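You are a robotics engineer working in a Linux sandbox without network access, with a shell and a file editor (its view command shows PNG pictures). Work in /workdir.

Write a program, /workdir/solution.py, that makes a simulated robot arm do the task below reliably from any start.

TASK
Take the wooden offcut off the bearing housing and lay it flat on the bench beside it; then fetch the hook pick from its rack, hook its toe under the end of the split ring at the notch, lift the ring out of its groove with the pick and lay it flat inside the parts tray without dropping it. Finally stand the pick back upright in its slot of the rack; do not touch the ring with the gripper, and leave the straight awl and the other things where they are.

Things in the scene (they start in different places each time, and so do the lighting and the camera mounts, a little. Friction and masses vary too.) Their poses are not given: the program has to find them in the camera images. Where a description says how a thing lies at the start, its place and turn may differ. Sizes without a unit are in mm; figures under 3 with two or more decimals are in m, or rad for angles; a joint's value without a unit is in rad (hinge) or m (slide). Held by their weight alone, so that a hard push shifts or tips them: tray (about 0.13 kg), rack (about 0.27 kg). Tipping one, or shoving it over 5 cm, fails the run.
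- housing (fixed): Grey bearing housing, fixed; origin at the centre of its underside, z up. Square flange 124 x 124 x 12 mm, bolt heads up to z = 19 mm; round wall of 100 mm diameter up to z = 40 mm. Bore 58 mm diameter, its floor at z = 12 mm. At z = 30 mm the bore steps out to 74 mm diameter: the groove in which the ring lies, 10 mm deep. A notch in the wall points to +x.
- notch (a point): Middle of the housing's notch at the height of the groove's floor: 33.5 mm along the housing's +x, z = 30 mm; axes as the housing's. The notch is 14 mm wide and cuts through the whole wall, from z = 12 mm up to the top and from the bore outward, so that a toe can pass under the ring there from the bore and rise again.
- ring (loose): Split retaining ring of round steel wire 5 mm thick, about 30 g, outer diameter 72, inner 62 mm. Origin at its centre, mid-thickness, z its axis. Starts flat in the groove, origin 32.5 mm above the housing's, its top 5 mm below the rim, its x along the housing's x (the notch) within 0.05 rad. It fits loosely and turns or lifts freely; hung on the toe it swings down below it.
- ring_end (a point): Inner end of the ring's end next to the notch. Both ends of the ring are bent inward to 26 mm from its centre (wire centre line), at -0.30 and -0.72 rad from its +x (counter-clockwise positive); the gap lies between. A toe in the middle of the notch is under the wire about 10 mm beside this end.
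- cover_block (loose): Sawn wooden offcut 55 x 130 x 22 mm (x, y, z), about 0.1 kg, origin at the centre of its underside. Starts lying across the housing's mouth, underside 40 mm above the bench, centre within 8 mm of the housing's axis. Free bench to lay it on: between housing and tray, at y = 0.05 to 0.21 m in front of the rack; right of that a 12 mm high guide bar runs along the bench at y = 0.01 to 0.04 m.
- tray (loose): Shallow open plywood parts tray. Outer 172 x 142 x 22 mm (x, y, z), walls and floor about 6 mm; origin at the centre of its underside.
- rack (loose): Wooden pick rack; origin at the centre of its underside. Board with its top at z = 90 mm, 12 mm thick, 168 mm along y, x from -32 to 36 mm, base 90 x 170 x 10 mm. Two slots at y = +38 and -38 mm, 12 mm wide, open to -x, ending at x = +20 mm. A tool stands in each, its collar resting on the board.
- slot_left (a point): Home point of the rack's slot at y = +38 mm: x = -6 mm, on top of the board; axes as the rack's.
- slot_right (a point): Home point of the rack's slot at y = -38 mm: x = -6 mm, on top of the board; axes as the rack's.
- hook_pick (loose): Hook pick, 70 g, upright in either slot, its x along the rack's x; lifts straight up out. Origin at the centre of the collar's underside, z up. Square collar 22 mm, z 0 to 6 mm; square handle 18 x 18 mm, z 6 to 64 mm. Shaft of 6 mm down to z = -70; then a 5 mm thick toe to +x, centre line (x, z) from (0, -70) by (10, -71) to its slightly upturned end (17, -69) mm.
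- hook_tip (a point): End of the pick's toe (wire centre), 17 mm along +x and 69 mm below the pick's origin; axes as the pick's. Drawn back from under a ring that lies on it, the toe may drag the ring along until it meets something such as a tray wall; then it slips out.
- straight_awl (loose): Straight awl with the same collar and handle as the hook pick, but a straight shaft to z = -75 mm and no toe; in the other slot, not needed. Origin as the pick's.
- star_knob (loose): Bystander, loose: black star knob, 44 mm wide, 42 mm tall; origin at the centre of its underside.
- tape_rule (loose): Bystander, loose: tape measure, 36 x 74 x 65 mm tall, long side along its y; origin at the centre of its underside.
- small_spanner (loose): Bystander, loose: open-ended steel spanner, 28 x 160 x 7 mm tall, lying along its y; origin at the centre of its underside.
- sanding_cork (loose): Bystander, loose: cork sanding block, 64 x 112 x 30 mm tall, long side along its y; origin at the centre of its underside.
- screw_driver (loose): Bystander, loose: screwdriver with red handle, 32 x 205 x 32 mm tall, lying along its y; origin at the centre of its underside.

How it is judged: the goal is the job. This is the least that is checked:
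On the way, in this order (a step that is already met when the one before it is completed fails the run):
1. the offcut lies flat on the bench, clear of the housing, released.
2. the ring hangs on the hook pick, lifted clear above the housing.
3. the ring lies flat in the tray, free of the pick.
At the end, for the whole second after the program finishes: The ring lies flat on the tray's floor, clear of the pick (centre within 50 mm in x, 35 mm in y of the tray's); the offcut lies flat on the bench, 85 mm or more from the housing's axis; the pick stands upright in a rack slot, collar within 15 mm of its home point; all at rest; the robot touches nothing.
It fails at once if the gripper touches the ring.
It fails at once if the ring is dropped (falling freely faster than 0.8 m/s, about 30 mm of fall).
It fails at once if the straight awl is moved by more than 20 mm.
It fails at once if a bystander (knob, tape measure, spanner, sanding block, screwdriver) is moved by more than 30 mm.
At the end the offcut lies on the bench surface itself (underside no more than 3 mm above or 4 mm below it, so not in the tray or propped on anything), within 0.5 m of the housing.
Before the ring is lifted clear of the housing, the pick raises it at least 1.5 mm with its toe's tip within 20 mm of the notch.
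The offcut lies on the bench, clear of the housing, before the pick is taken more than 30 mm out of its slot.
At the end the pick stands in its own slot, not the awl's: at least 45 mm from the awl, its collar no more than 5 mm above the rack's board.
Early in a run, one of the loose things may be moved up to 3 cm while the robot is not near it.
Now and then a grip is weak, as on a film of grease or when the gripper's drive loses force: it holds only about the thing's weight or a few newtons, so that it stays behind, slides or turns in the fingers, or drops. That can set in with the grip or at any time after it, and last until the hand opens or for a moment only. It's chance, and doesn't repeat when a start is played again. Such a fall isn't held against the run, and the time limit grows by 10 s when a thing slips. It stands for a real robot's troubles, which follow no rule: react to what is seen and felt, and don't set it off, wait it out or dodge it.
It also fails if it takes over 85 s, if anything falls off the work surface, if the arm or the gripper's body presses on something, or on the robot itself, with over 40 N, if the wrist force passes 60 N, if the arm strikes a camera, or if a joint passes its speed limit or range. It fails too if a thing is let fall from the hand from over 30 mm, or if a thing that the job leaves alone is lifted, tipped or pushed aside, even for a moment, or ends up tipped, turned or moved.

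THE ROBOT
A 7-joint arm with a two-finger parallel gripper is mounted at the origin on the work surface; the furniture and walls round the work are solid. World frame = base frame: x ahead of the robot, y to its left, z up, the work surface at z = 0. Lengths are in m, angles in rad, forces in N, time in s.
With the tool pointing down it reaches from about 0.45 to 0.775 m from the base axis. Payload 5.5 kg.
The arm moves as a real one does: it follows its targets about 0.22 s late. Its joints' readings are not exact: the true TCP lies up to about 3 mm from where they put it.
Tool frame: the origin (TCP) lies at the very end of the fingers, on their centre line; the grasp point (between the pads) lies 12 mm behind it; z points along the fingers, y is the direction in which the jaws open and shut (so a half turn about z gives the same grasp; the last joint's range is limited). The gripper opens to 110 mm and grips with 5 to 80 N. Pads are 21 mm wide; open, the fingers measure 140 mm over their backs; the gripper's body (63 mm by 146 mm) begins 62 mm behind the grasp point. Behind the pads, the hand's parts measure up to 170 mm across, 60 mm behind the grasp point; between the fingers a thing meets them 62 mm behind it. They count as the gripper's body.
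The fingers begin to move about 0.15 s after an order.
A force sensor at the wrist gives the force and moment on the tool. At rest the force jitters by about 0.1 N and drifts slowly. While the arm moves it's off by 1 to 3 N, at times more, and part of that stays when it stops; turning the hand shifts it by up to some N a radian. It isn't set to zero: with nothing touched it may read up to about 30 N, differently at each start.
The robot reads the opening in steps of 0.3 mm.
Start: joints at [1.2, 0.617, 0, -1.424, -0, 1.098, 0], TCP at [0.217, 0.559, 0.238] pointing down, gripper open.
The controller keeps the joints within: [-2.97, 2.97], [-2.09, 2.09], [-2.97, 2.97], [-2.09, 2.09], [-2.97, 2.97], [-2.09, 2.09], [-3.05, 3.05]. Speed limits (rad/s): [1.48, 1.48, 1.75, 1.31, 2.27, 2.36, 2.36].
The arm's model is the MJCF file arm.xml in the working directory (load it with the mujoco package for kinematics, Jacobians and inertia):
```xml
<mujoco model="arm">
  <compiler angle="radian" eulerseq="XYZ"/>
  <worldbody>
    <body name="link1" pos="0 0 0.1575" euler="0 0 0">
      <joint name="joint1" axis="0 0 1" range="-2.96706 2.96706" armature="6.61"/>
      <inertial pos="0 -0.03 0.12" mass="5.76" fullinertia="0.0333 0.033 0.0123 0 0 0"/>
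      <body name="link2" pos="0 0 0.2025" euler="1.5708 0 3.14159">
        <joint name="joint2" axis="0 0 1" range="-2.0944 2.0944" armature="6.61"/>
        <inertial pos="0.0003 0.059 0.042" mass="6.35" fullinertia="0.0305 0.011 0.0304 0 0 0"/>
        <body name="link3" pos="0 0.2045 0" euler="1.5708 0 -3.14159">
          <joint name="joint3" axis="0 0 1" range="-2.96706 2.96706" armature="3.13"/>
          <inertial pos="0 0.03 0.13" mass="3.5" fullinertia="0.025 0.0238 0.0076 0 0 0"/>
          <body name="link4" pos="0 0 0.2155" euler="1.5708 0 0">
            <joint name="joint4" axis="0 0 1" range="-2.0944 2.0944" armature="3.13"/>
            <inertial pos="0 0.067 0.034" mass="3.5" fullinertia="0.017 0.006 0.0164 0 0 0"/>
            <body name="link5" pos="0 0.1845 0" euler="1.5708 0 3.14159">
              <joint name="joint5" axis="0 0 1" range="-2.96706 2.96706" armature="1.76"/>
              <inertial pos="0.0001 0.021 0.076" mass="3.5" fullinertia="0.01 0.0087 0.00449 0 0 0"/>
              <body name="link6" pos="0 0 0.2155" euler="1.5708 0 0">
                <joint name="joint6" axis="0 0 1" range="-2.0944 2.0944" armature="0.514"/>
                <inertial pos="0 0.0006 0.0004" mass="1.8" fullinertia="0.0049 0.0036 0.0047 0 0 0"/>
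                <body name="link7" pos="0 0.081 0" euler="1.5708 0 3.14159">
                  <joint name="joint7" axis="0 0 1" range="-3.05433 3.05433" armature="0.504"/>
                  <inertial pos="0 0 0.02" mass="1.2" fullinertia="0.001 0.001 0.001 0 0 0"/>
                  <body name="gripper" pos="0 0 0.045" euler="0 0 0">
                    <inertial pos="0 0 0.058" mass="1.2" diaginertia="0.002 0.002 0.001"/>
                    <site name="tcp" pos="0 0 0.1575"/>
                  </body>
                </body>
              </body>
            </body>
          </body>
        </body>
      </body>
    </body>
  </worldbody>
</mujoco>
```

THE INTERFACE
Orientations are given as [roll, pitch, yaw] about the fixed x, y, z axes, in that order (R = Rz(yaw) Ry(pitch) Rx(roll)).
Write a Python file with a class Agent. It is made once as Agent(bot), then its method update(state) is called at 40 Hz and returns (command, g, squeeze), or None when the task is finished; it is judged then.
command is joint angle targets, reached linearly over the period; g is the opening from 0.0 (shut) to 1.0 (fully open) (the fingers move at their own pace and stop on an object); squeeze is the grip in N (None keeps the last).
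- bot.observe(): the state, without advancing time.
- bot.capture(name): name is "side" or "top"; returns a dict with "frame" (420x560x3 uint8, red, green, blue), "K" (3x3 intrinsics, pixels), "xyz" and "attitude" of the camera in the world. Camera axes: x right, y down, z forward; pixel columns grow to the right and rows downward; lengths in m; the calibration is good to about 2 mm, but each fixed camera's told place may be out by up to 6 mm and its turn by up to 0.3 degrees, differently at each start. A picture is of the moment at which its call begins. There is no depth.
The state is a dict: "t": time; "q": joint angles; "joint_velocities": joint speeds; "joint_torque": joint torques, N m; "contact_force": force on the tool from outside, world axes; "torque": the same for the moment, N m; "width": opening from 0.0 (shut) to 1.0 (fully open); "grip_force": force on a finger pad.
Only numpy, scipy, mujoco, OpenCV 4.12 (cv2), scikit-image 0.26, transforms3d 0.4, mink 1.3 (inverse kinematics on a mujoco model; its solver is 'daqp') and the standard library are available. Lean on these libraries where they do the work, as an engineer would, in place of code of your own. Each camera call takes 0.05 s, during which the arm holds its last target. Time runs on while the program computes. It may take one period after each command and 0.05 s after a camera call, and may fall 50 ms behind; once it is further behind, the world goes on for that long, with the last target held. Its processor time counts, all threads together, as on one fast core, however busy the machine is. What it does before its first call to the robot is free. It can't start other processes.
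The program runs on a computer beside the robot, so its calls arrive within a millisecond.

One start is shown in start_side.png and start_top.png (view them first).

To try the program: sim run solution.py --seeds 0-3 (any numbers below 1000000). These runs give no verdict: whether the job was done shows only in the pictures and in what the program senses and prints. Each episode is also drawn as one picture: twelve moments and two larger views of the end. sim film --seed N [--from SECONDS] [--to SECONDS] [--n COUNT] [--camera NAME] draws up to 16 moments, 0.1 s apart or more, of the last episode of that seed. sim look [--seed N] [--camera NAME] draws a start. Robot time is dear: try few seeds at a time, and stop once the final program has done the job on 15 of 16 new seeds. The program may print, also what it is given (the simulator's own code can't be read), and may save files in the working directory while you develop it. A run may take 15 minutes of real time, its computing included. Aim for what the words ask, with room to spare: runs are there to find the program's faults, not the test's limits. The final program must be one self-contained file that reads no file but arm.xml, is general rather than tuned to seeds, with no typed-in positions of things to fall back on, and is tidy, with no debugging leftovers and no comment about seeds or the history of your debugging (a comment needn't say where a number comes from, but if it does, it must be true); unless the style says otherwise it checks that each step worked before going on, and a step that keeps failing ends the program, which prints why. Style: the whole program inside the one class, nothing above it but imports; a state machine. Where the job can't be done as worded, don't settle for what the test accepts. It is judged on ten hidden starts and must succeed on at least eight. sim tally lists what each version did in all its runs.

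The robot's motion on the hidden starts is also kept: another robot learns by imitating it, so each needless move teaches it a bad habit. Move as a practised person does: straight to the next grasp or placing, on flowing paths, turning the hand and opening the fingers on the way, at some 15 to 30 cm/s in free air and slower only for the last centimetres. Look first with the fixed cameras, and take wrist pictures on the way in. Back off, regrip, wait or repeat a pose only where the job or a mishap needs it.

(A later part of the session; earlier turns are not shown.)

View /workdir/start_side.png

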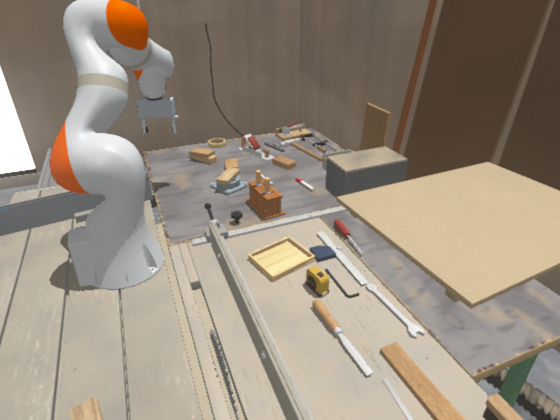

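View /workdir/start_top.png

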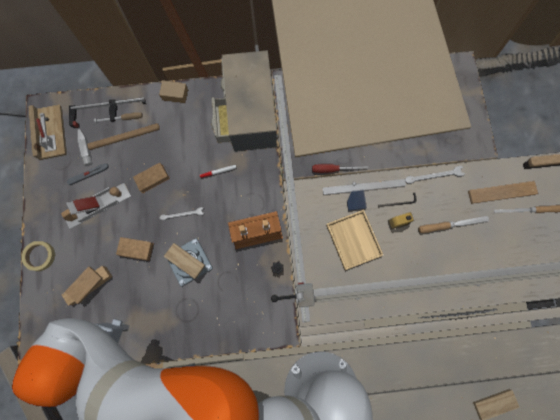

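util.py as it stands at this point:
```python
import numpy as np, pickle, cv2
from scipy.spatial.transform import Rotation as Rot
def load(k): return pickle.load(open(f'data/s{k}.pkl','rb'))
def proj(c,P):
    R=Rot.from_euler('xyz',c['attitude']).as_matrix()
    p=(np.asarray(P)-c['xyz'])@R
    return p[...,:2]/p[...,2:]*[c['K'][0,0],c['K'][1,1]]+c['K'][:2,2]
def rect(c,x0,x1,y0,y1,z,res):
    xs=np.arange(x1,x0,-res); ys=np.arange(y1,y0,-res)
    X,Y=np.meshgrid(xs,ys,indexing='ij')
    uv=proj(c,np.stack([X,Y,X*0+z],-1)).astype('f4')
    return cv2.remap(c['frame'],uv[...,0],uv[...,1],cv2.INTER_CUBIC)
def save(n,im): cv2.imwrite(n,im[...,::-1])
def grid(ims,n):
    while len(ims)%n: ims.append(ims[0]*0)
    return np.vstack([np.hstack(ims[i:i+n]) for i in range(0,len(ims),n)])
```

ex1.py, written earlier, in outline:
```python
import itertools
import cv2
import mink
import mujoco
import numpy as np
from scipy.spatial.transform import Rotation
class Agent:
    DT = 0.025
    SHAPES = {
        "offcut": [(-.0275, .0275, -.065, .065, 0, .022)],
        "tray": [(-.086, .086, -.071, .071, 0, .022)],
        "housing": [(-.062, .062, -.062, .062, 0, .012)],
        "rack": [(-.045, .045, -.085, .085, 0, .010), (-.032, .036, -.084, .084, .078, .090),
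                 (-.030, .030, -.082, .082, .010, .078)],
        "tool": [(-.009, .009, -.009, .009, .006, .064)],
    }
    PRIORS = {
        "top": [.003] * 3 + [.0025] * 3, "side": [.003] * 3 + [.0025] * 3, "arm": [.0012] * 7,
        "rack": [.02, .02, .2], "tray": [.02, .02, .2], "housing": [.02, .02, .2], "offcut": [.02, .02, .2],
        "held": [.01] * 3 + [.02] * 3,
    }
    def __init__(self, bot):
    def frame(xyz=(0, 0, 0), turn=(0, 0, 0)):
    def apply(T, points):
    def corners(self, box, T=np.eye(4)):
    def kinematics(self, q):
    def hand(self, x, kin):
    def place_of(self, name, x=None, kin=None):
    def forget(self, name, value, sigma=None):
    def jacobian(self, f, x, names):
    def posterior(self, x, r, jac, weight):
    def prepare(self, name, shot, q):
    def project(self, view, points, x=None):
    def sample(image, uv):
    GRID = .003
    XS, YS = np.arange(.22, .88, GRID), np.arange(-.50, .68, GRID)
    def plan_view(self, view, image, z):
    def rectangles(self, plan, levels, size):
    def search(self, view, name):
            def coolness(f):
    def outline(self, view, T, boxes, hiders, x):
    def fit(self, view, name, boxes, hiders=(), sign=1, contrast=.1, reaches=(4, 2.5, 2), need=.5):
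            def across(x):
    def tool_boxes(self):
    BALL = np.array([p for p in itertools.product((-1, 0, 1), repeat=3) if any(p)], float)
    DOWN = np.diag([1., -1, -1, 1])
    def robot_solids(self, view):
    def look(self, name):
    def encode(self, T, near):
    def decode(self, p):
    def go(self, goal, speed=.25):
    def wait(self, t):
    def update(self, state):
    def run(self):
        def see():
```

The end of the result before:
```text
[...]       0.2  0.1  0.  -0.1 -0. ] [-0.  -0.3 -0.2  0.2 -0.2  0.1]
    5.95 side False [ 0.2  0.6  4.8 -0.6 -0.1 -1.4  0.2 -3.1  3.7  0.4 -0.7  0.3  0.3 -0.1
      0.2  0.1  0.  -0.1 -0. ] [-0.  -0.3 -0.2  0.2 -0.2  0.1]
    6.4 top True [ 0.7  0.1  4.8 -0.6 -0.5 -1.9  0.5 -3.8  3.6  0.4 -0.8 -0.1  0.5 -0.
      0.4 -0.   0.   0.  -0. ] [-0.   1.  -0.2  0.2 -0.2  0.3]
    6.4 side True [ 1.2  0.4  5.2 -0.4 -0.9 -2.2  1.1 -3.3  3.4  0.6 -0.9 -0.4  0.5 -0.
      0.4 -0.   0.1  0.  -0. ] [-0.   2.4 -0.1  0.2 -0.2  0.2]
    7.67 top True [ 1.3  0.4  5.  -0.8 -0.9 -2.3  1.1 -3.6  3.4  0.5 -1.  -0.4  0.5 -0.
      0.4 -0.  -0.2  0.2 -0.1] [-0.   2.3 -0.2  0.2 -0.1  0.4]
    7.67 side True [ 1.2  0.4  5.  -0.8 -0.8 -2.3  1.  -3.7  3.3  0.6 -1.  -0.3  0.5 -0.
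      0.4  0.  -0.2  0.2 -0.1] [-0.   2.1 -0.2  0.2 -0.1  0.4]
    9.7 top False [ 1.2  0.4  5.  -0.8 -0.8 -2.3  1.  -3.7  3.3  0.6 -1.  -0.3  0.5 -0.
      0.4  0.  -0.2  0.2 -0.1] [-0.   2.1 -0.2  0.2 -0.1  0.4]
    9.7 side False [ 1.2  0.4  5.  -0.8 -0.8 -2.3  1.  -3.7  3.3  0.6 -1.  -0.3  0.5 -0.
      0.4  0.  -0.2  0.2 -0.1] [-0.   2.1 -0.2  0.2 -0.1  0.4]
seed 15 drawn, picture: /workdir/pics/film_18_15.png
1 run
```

```bash
cd /workdir; cat > t4.py <<'E'
from util import *
import ex1
log,shots,grasp=pickle.load(open('ex1.pkl','rb'))
a=ex1.Agent(None);a.grasp=grasp
S=[];T=[]
for n,shot,s,x in shots:
    a.x=x
    c=proj(shot,a.kinematics(s['q'])[0][:3,3]+[0,0,.05]).astype(int)
    w=40 if n=='side' else 56
    z=480/2/w
    im=cv2.resize(shot['frame'][c[1]-w:c[1]+w,c[0]-w:c[0]+w],(480,480),interpolation=cv2.INTER_CUBIC)
    cv2.putText(im,'%.2f'%s['t'],(5,20),0,.7,(255,255,0),2)
    (S if n=='side' else T).append(im)
save('a.png',grid(S,4));save('b.png',grid(T,4))
import matplotlib; matplotlib.use('Agg'); import matplotlib.pyplot as P
t=[l[0]['t'] for l in log]
f,ax=P.subplots(5,figsize=(18,14))
p=np.array([a.kinematics(l[0]['q'])[0][:3,3] for l in log]);c=np.array([l[3][:3,3] for l in log])
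ax[0].plot(t,p);ax[0].plot(t,c,'--');ax[1].plot(t,[l[0]['contact_force'] for l in log]);ax[2].plot(t,[l[0]['joint_velocities'] for l in log]);ax[3].plot(t,[(l[0]['width'],l[2],l[0]['grip_force']/100) for l in log]);ax[4].plot(t,[l[0]['torque'] for l in log])
P.tight_layout();P.savefig('c.png')
E
python t4.py
```

View /workdir/a.png

View /workdir/b.png

```text
Traceback (most recent call last):
  File "/workdir/t4.py", line 15, in <module>
    import matplotlib; matplotlib.use('Agg'); import matplotlib.pyplot as P
    ^^^^^^^^^^^^^^^^^
ModuleNotFoundError: No module named 'matplotlib'
```

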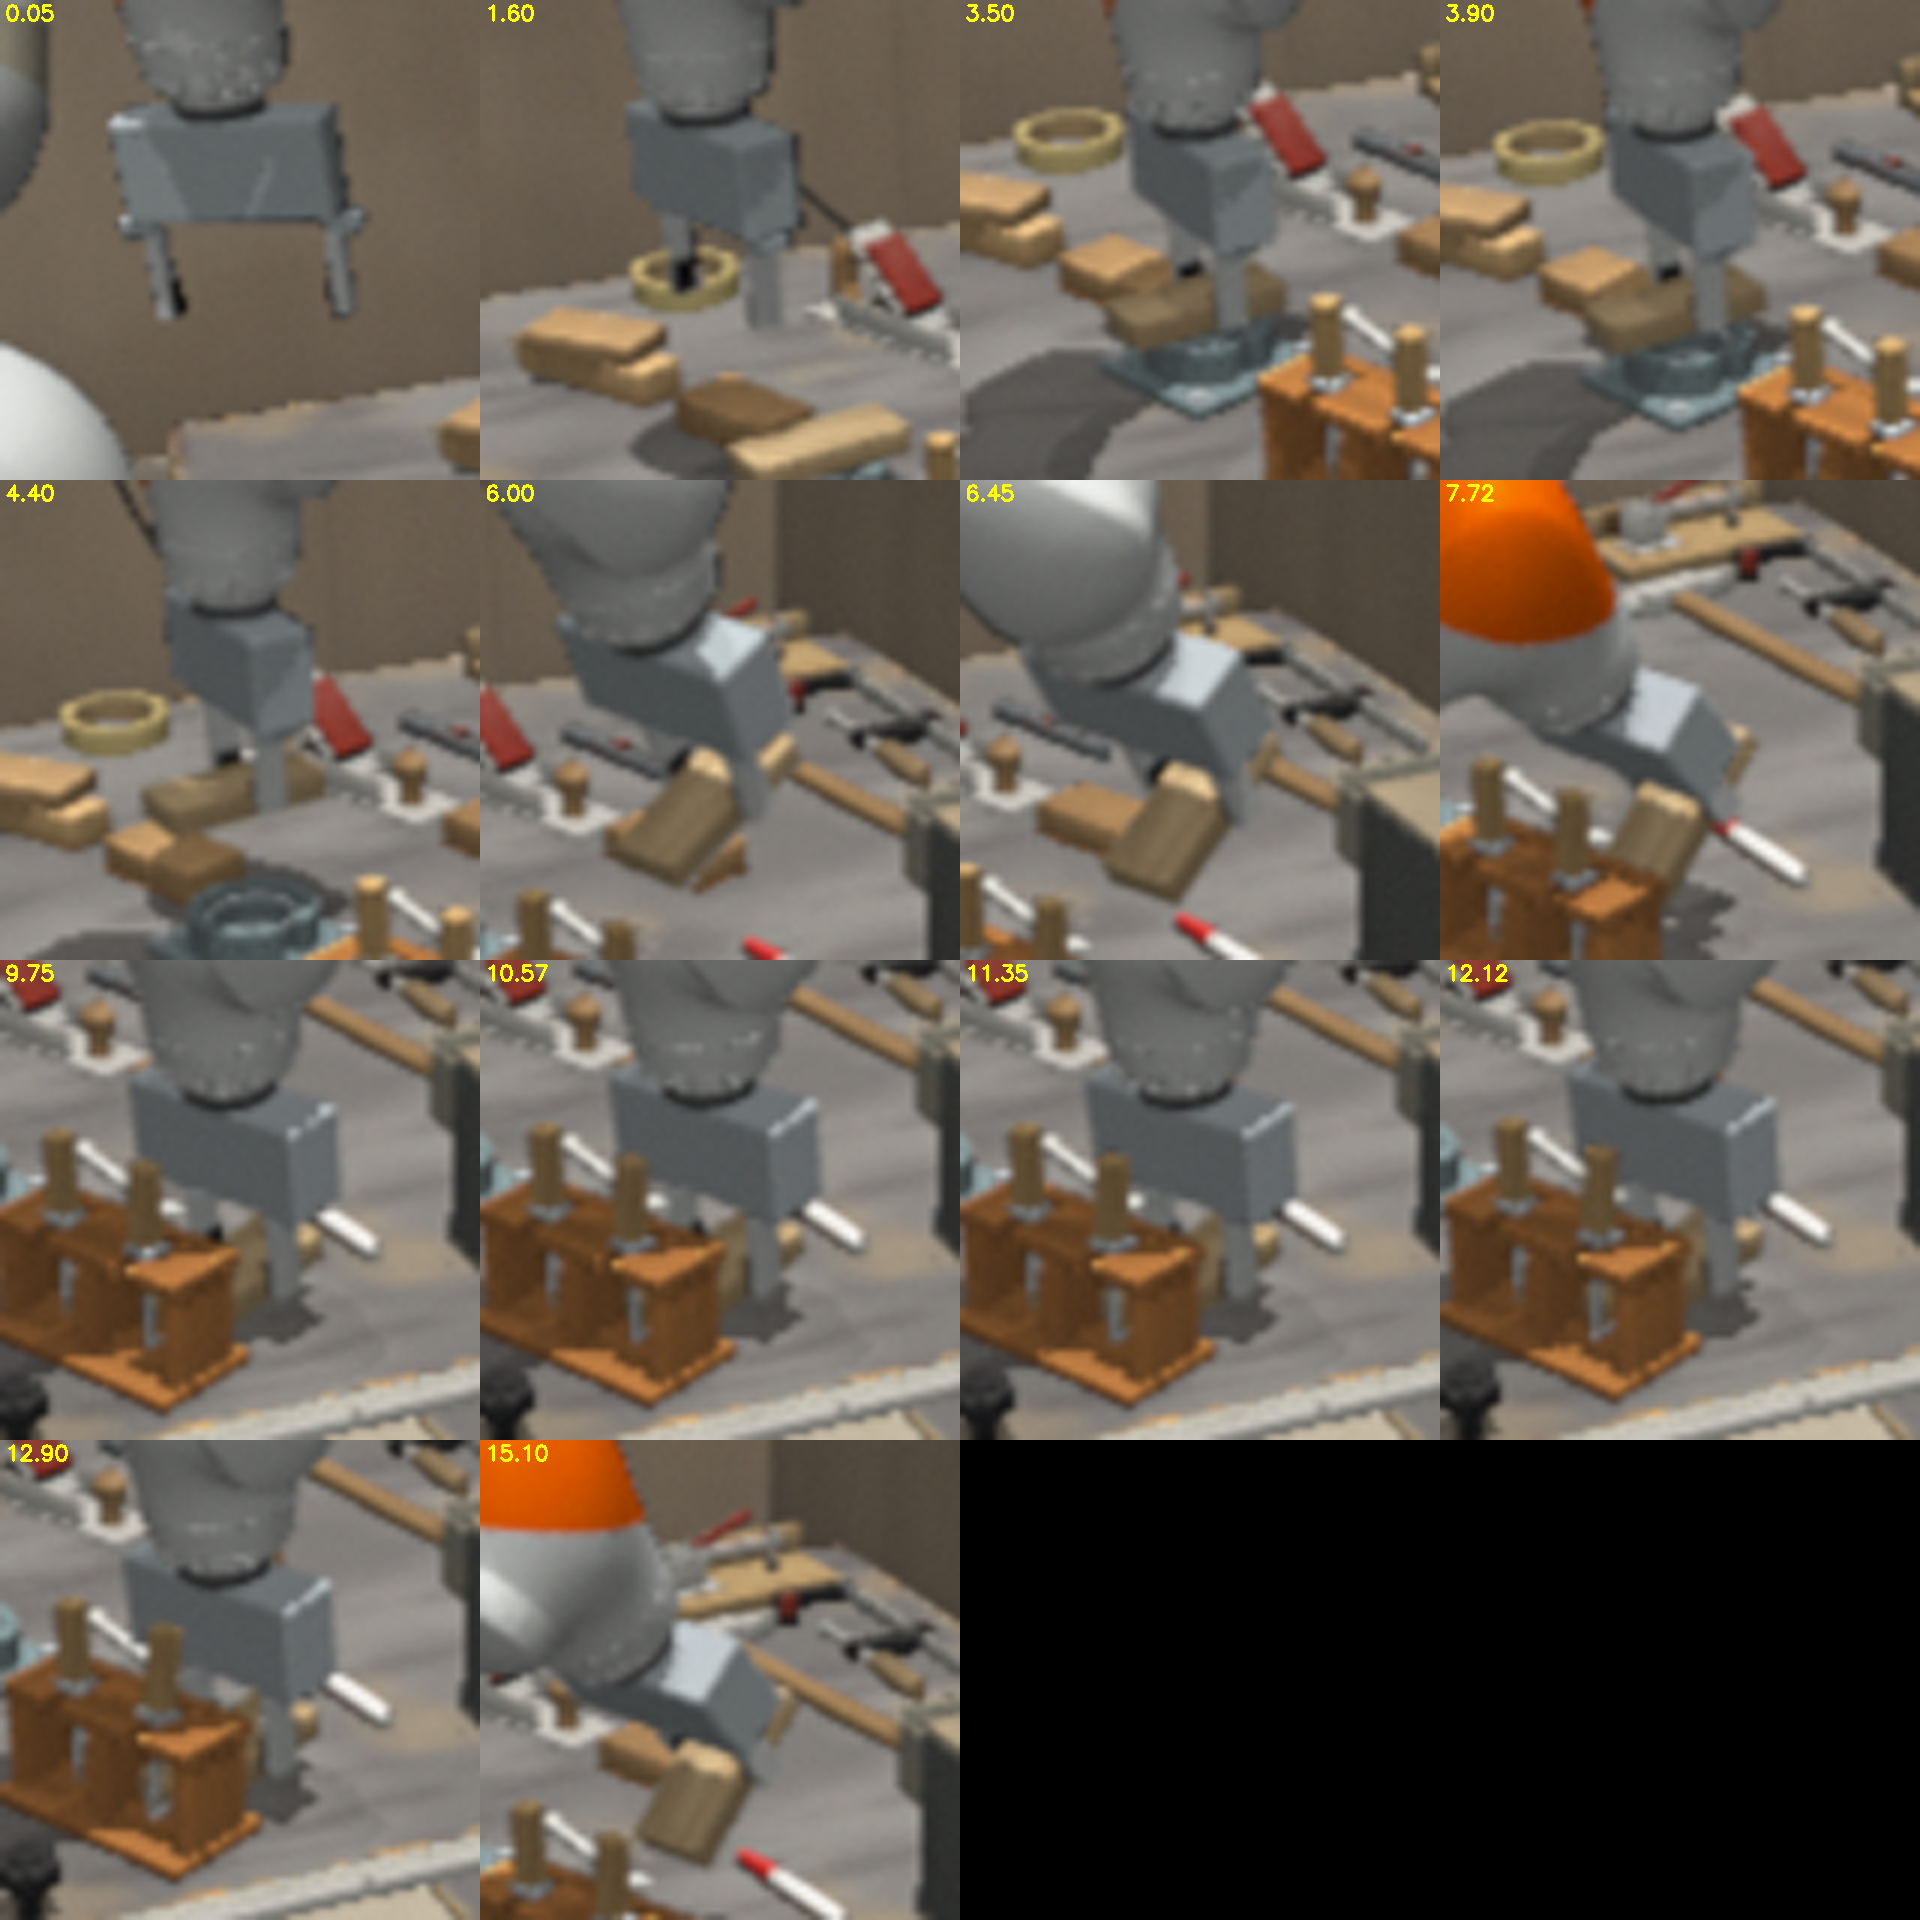

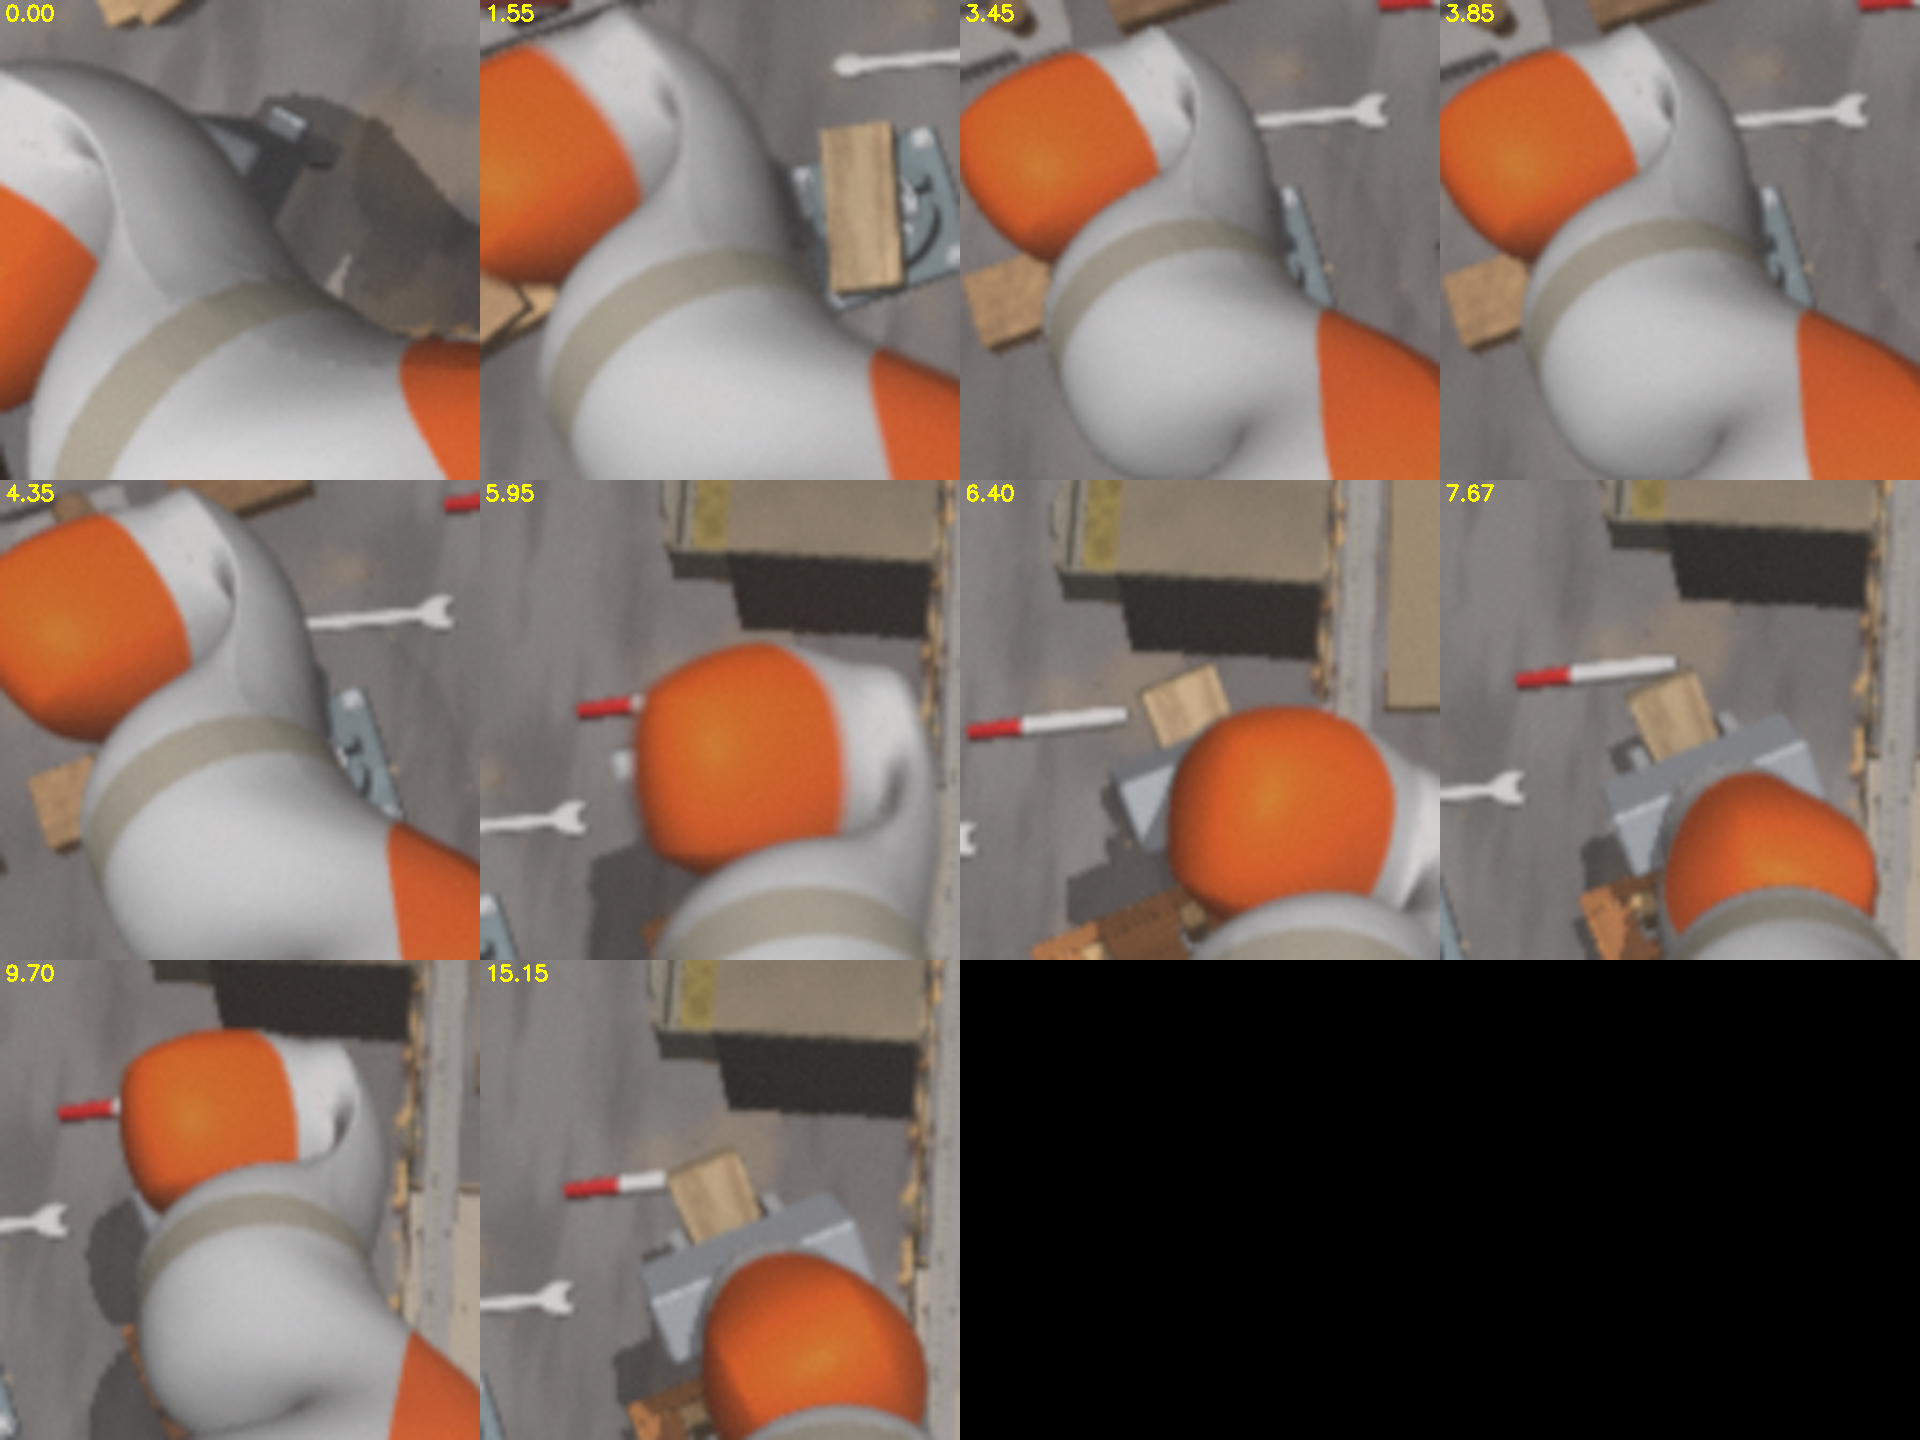

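```bash
cd /workdir; cat >> util.py <<'E'
def plot(name,t,series,W=1800,H=260):
    rows=[];t=np.array(t)
    for lab,Y in series.items():
        Y=np.array(Y,float).reshape(len(t),-1);im=np.full((H,W,3),255,'u1');lo,hi=Y.min(),Y.max()+1e-9
        X=(60+(t-t[0])/(t[-1]-t[0])*(W-70))
        stp=1 if t[-1]-t[0]>4 else .2
        for s in np.arange(np.ceil(t[0]),t[-1],stp):
            u=int(np.interp(s,t,X));cv2.line(im,(u,0),(u,H),(225,225,225));cv2.putText(im,'%g'%round(s,1),(u,H-3),0,.4,(0,0,0))
        for v in np.linspace(lo,hi,5):
            u=int(H-15-(v-lo)/(hi-lo)*(H-30));cv2.line(im,(60,u),(W,u),(225,225,225));cv2.putText(im,'%.3g'%v,(0,u),0,.4,(0,0,0))
        for j in range(Y.shape[1]):
            cv2.polylines(im,[np.c_[X,H-15-(Y[:,j]-lo)/(hi-lo)*(H-30)].astype('i4')],False,[(220,0,0),(0,160,0),(0,0,255),(200,0,200),(0,170,170),(200,140,0),(0,0,0)][j%7],1,cv2.LINE_AA)
        cv2.putText(im,lab,(70,14),0,.5,(0,0,0));rows.append(im)
    save(name,np.vstack(rows))
E
cat > t5.py <<'E'
from util import *
import ex1
log,shots,grasp=pickle.load(open('ex1.pkl','rb'))
a=ex1.Agent(None);a.grasp=grasp
t=[l[0]['t'] for l in log]
p=np.array([a.kinematics(l[0]['q'])[0][:3,3] for l in log]);c=np.array([l[3][:3,3] for l in log])
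plot('c.png',t,dict(pos=np.c_[p,c],f=[l[0]['contact_force'] for l in log],v=[l[0]['joint_velocities']/np.array([1.48, 1.48, 1.75, 1.31, 2.27, 2.36, 2.36]) for l in log],w=[(l[0]['width'],l[2],l[0]['grip_force']/100) for l in log],tq=[l[0]['torque'] for l in log],err=np.clip(p-c,-.003,.003)))
q=np.array([l[0]['q'] for l in log]);qc=np.array([l[1] for l in log]);t=np.array(t)
tt=np.arange(0.2,15,.005);I=lambda t,Y:np.array([np.interp(tt,t,y) for y in Y.T]).T
Q,C=I(t,q),I(t+.025,qc)
from scipy.signal import lfilter
for dl in(0,.05,.1,.125,.15,.175,.2):
  r=[]
  for tau in(.01,.03,.05,.07,.1,.15,.2):
    Cd=I(t+.025+dl,qc);al=.005/tau;Y=lfilter([al],[1,al-1],Cd-Cd[0],axis=0)+Cd[0];r.append(np.std(Y-Q)*1e3)
  print(dl,np.round(r,1))
print([(round(l[0]['t'],3),round(l[0]['width']*110,1),round(l[0]['grip_force'],1)) for l in log if 2.6<l[0]['t']<3.4])
E
python t5.py
```

View /workdir/c.png

```text
0 [112.5 103.3  93.8  84.2  70.   47.8  29.8]
0.05 [90.2 80.9 71.5 62.  48.1 27.7 18.4]
0.1 [68.  59.  49.9 41.  28.7 18.  28.8]
0.125 [57.2 48.5 39.9 31.9 22.3 22.7 38.3]
0.15 [47.  39.  31.5 25.3 21.3 31.3 48.7]
0.175 [37.7 31.1 26.  23.5 26.4 41.4 59.4]
0.2 [30.5 26.6 25.5 27.5 34.9 52.1 70.2]
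[(2.625, 90.2, 0.0), (2.65, 90.2, 0.0), (2.675, 90.2, 0.0), (2.7, 90.2, 0.0), (2.725, 90.2, 0.0), (2.75, 90.2, 0.0), (2.775, 90.2, 0.0), (2.8, 90.2, 0.0), (2.825, 87.1, 0.0), (2.85, 81.1, 0.0), (2.875, 73.2, 2.6), (2.9, 64.2, 0.0), (2.925, 54.9, 10.1), (2.95, 54.7, 39.8), (2.975, 54.7, 39.8), (3.0, 54.7, 39.8), (3.025, 54.7, 39.8), (3.05, 54.7, 39.8), (3.075, 54.7, 39.8), (3.1, 54.7, 39.8), (3.125, 54.7, 39.8), (3.15, 54.7, 39.8), (3.175, 54.7, 39.8), (3.2, 54.7, 39.8), (3.225, 54.7, 39.8), (3.25, 54.7, 39.8), (3.275, 54.7, 39.8), (3.3, 54.7, 39.8), (3.325, 54.7, 39.8), (3.35, 54.7, 39.8), (3.375, 54.7, 39.8)]
```

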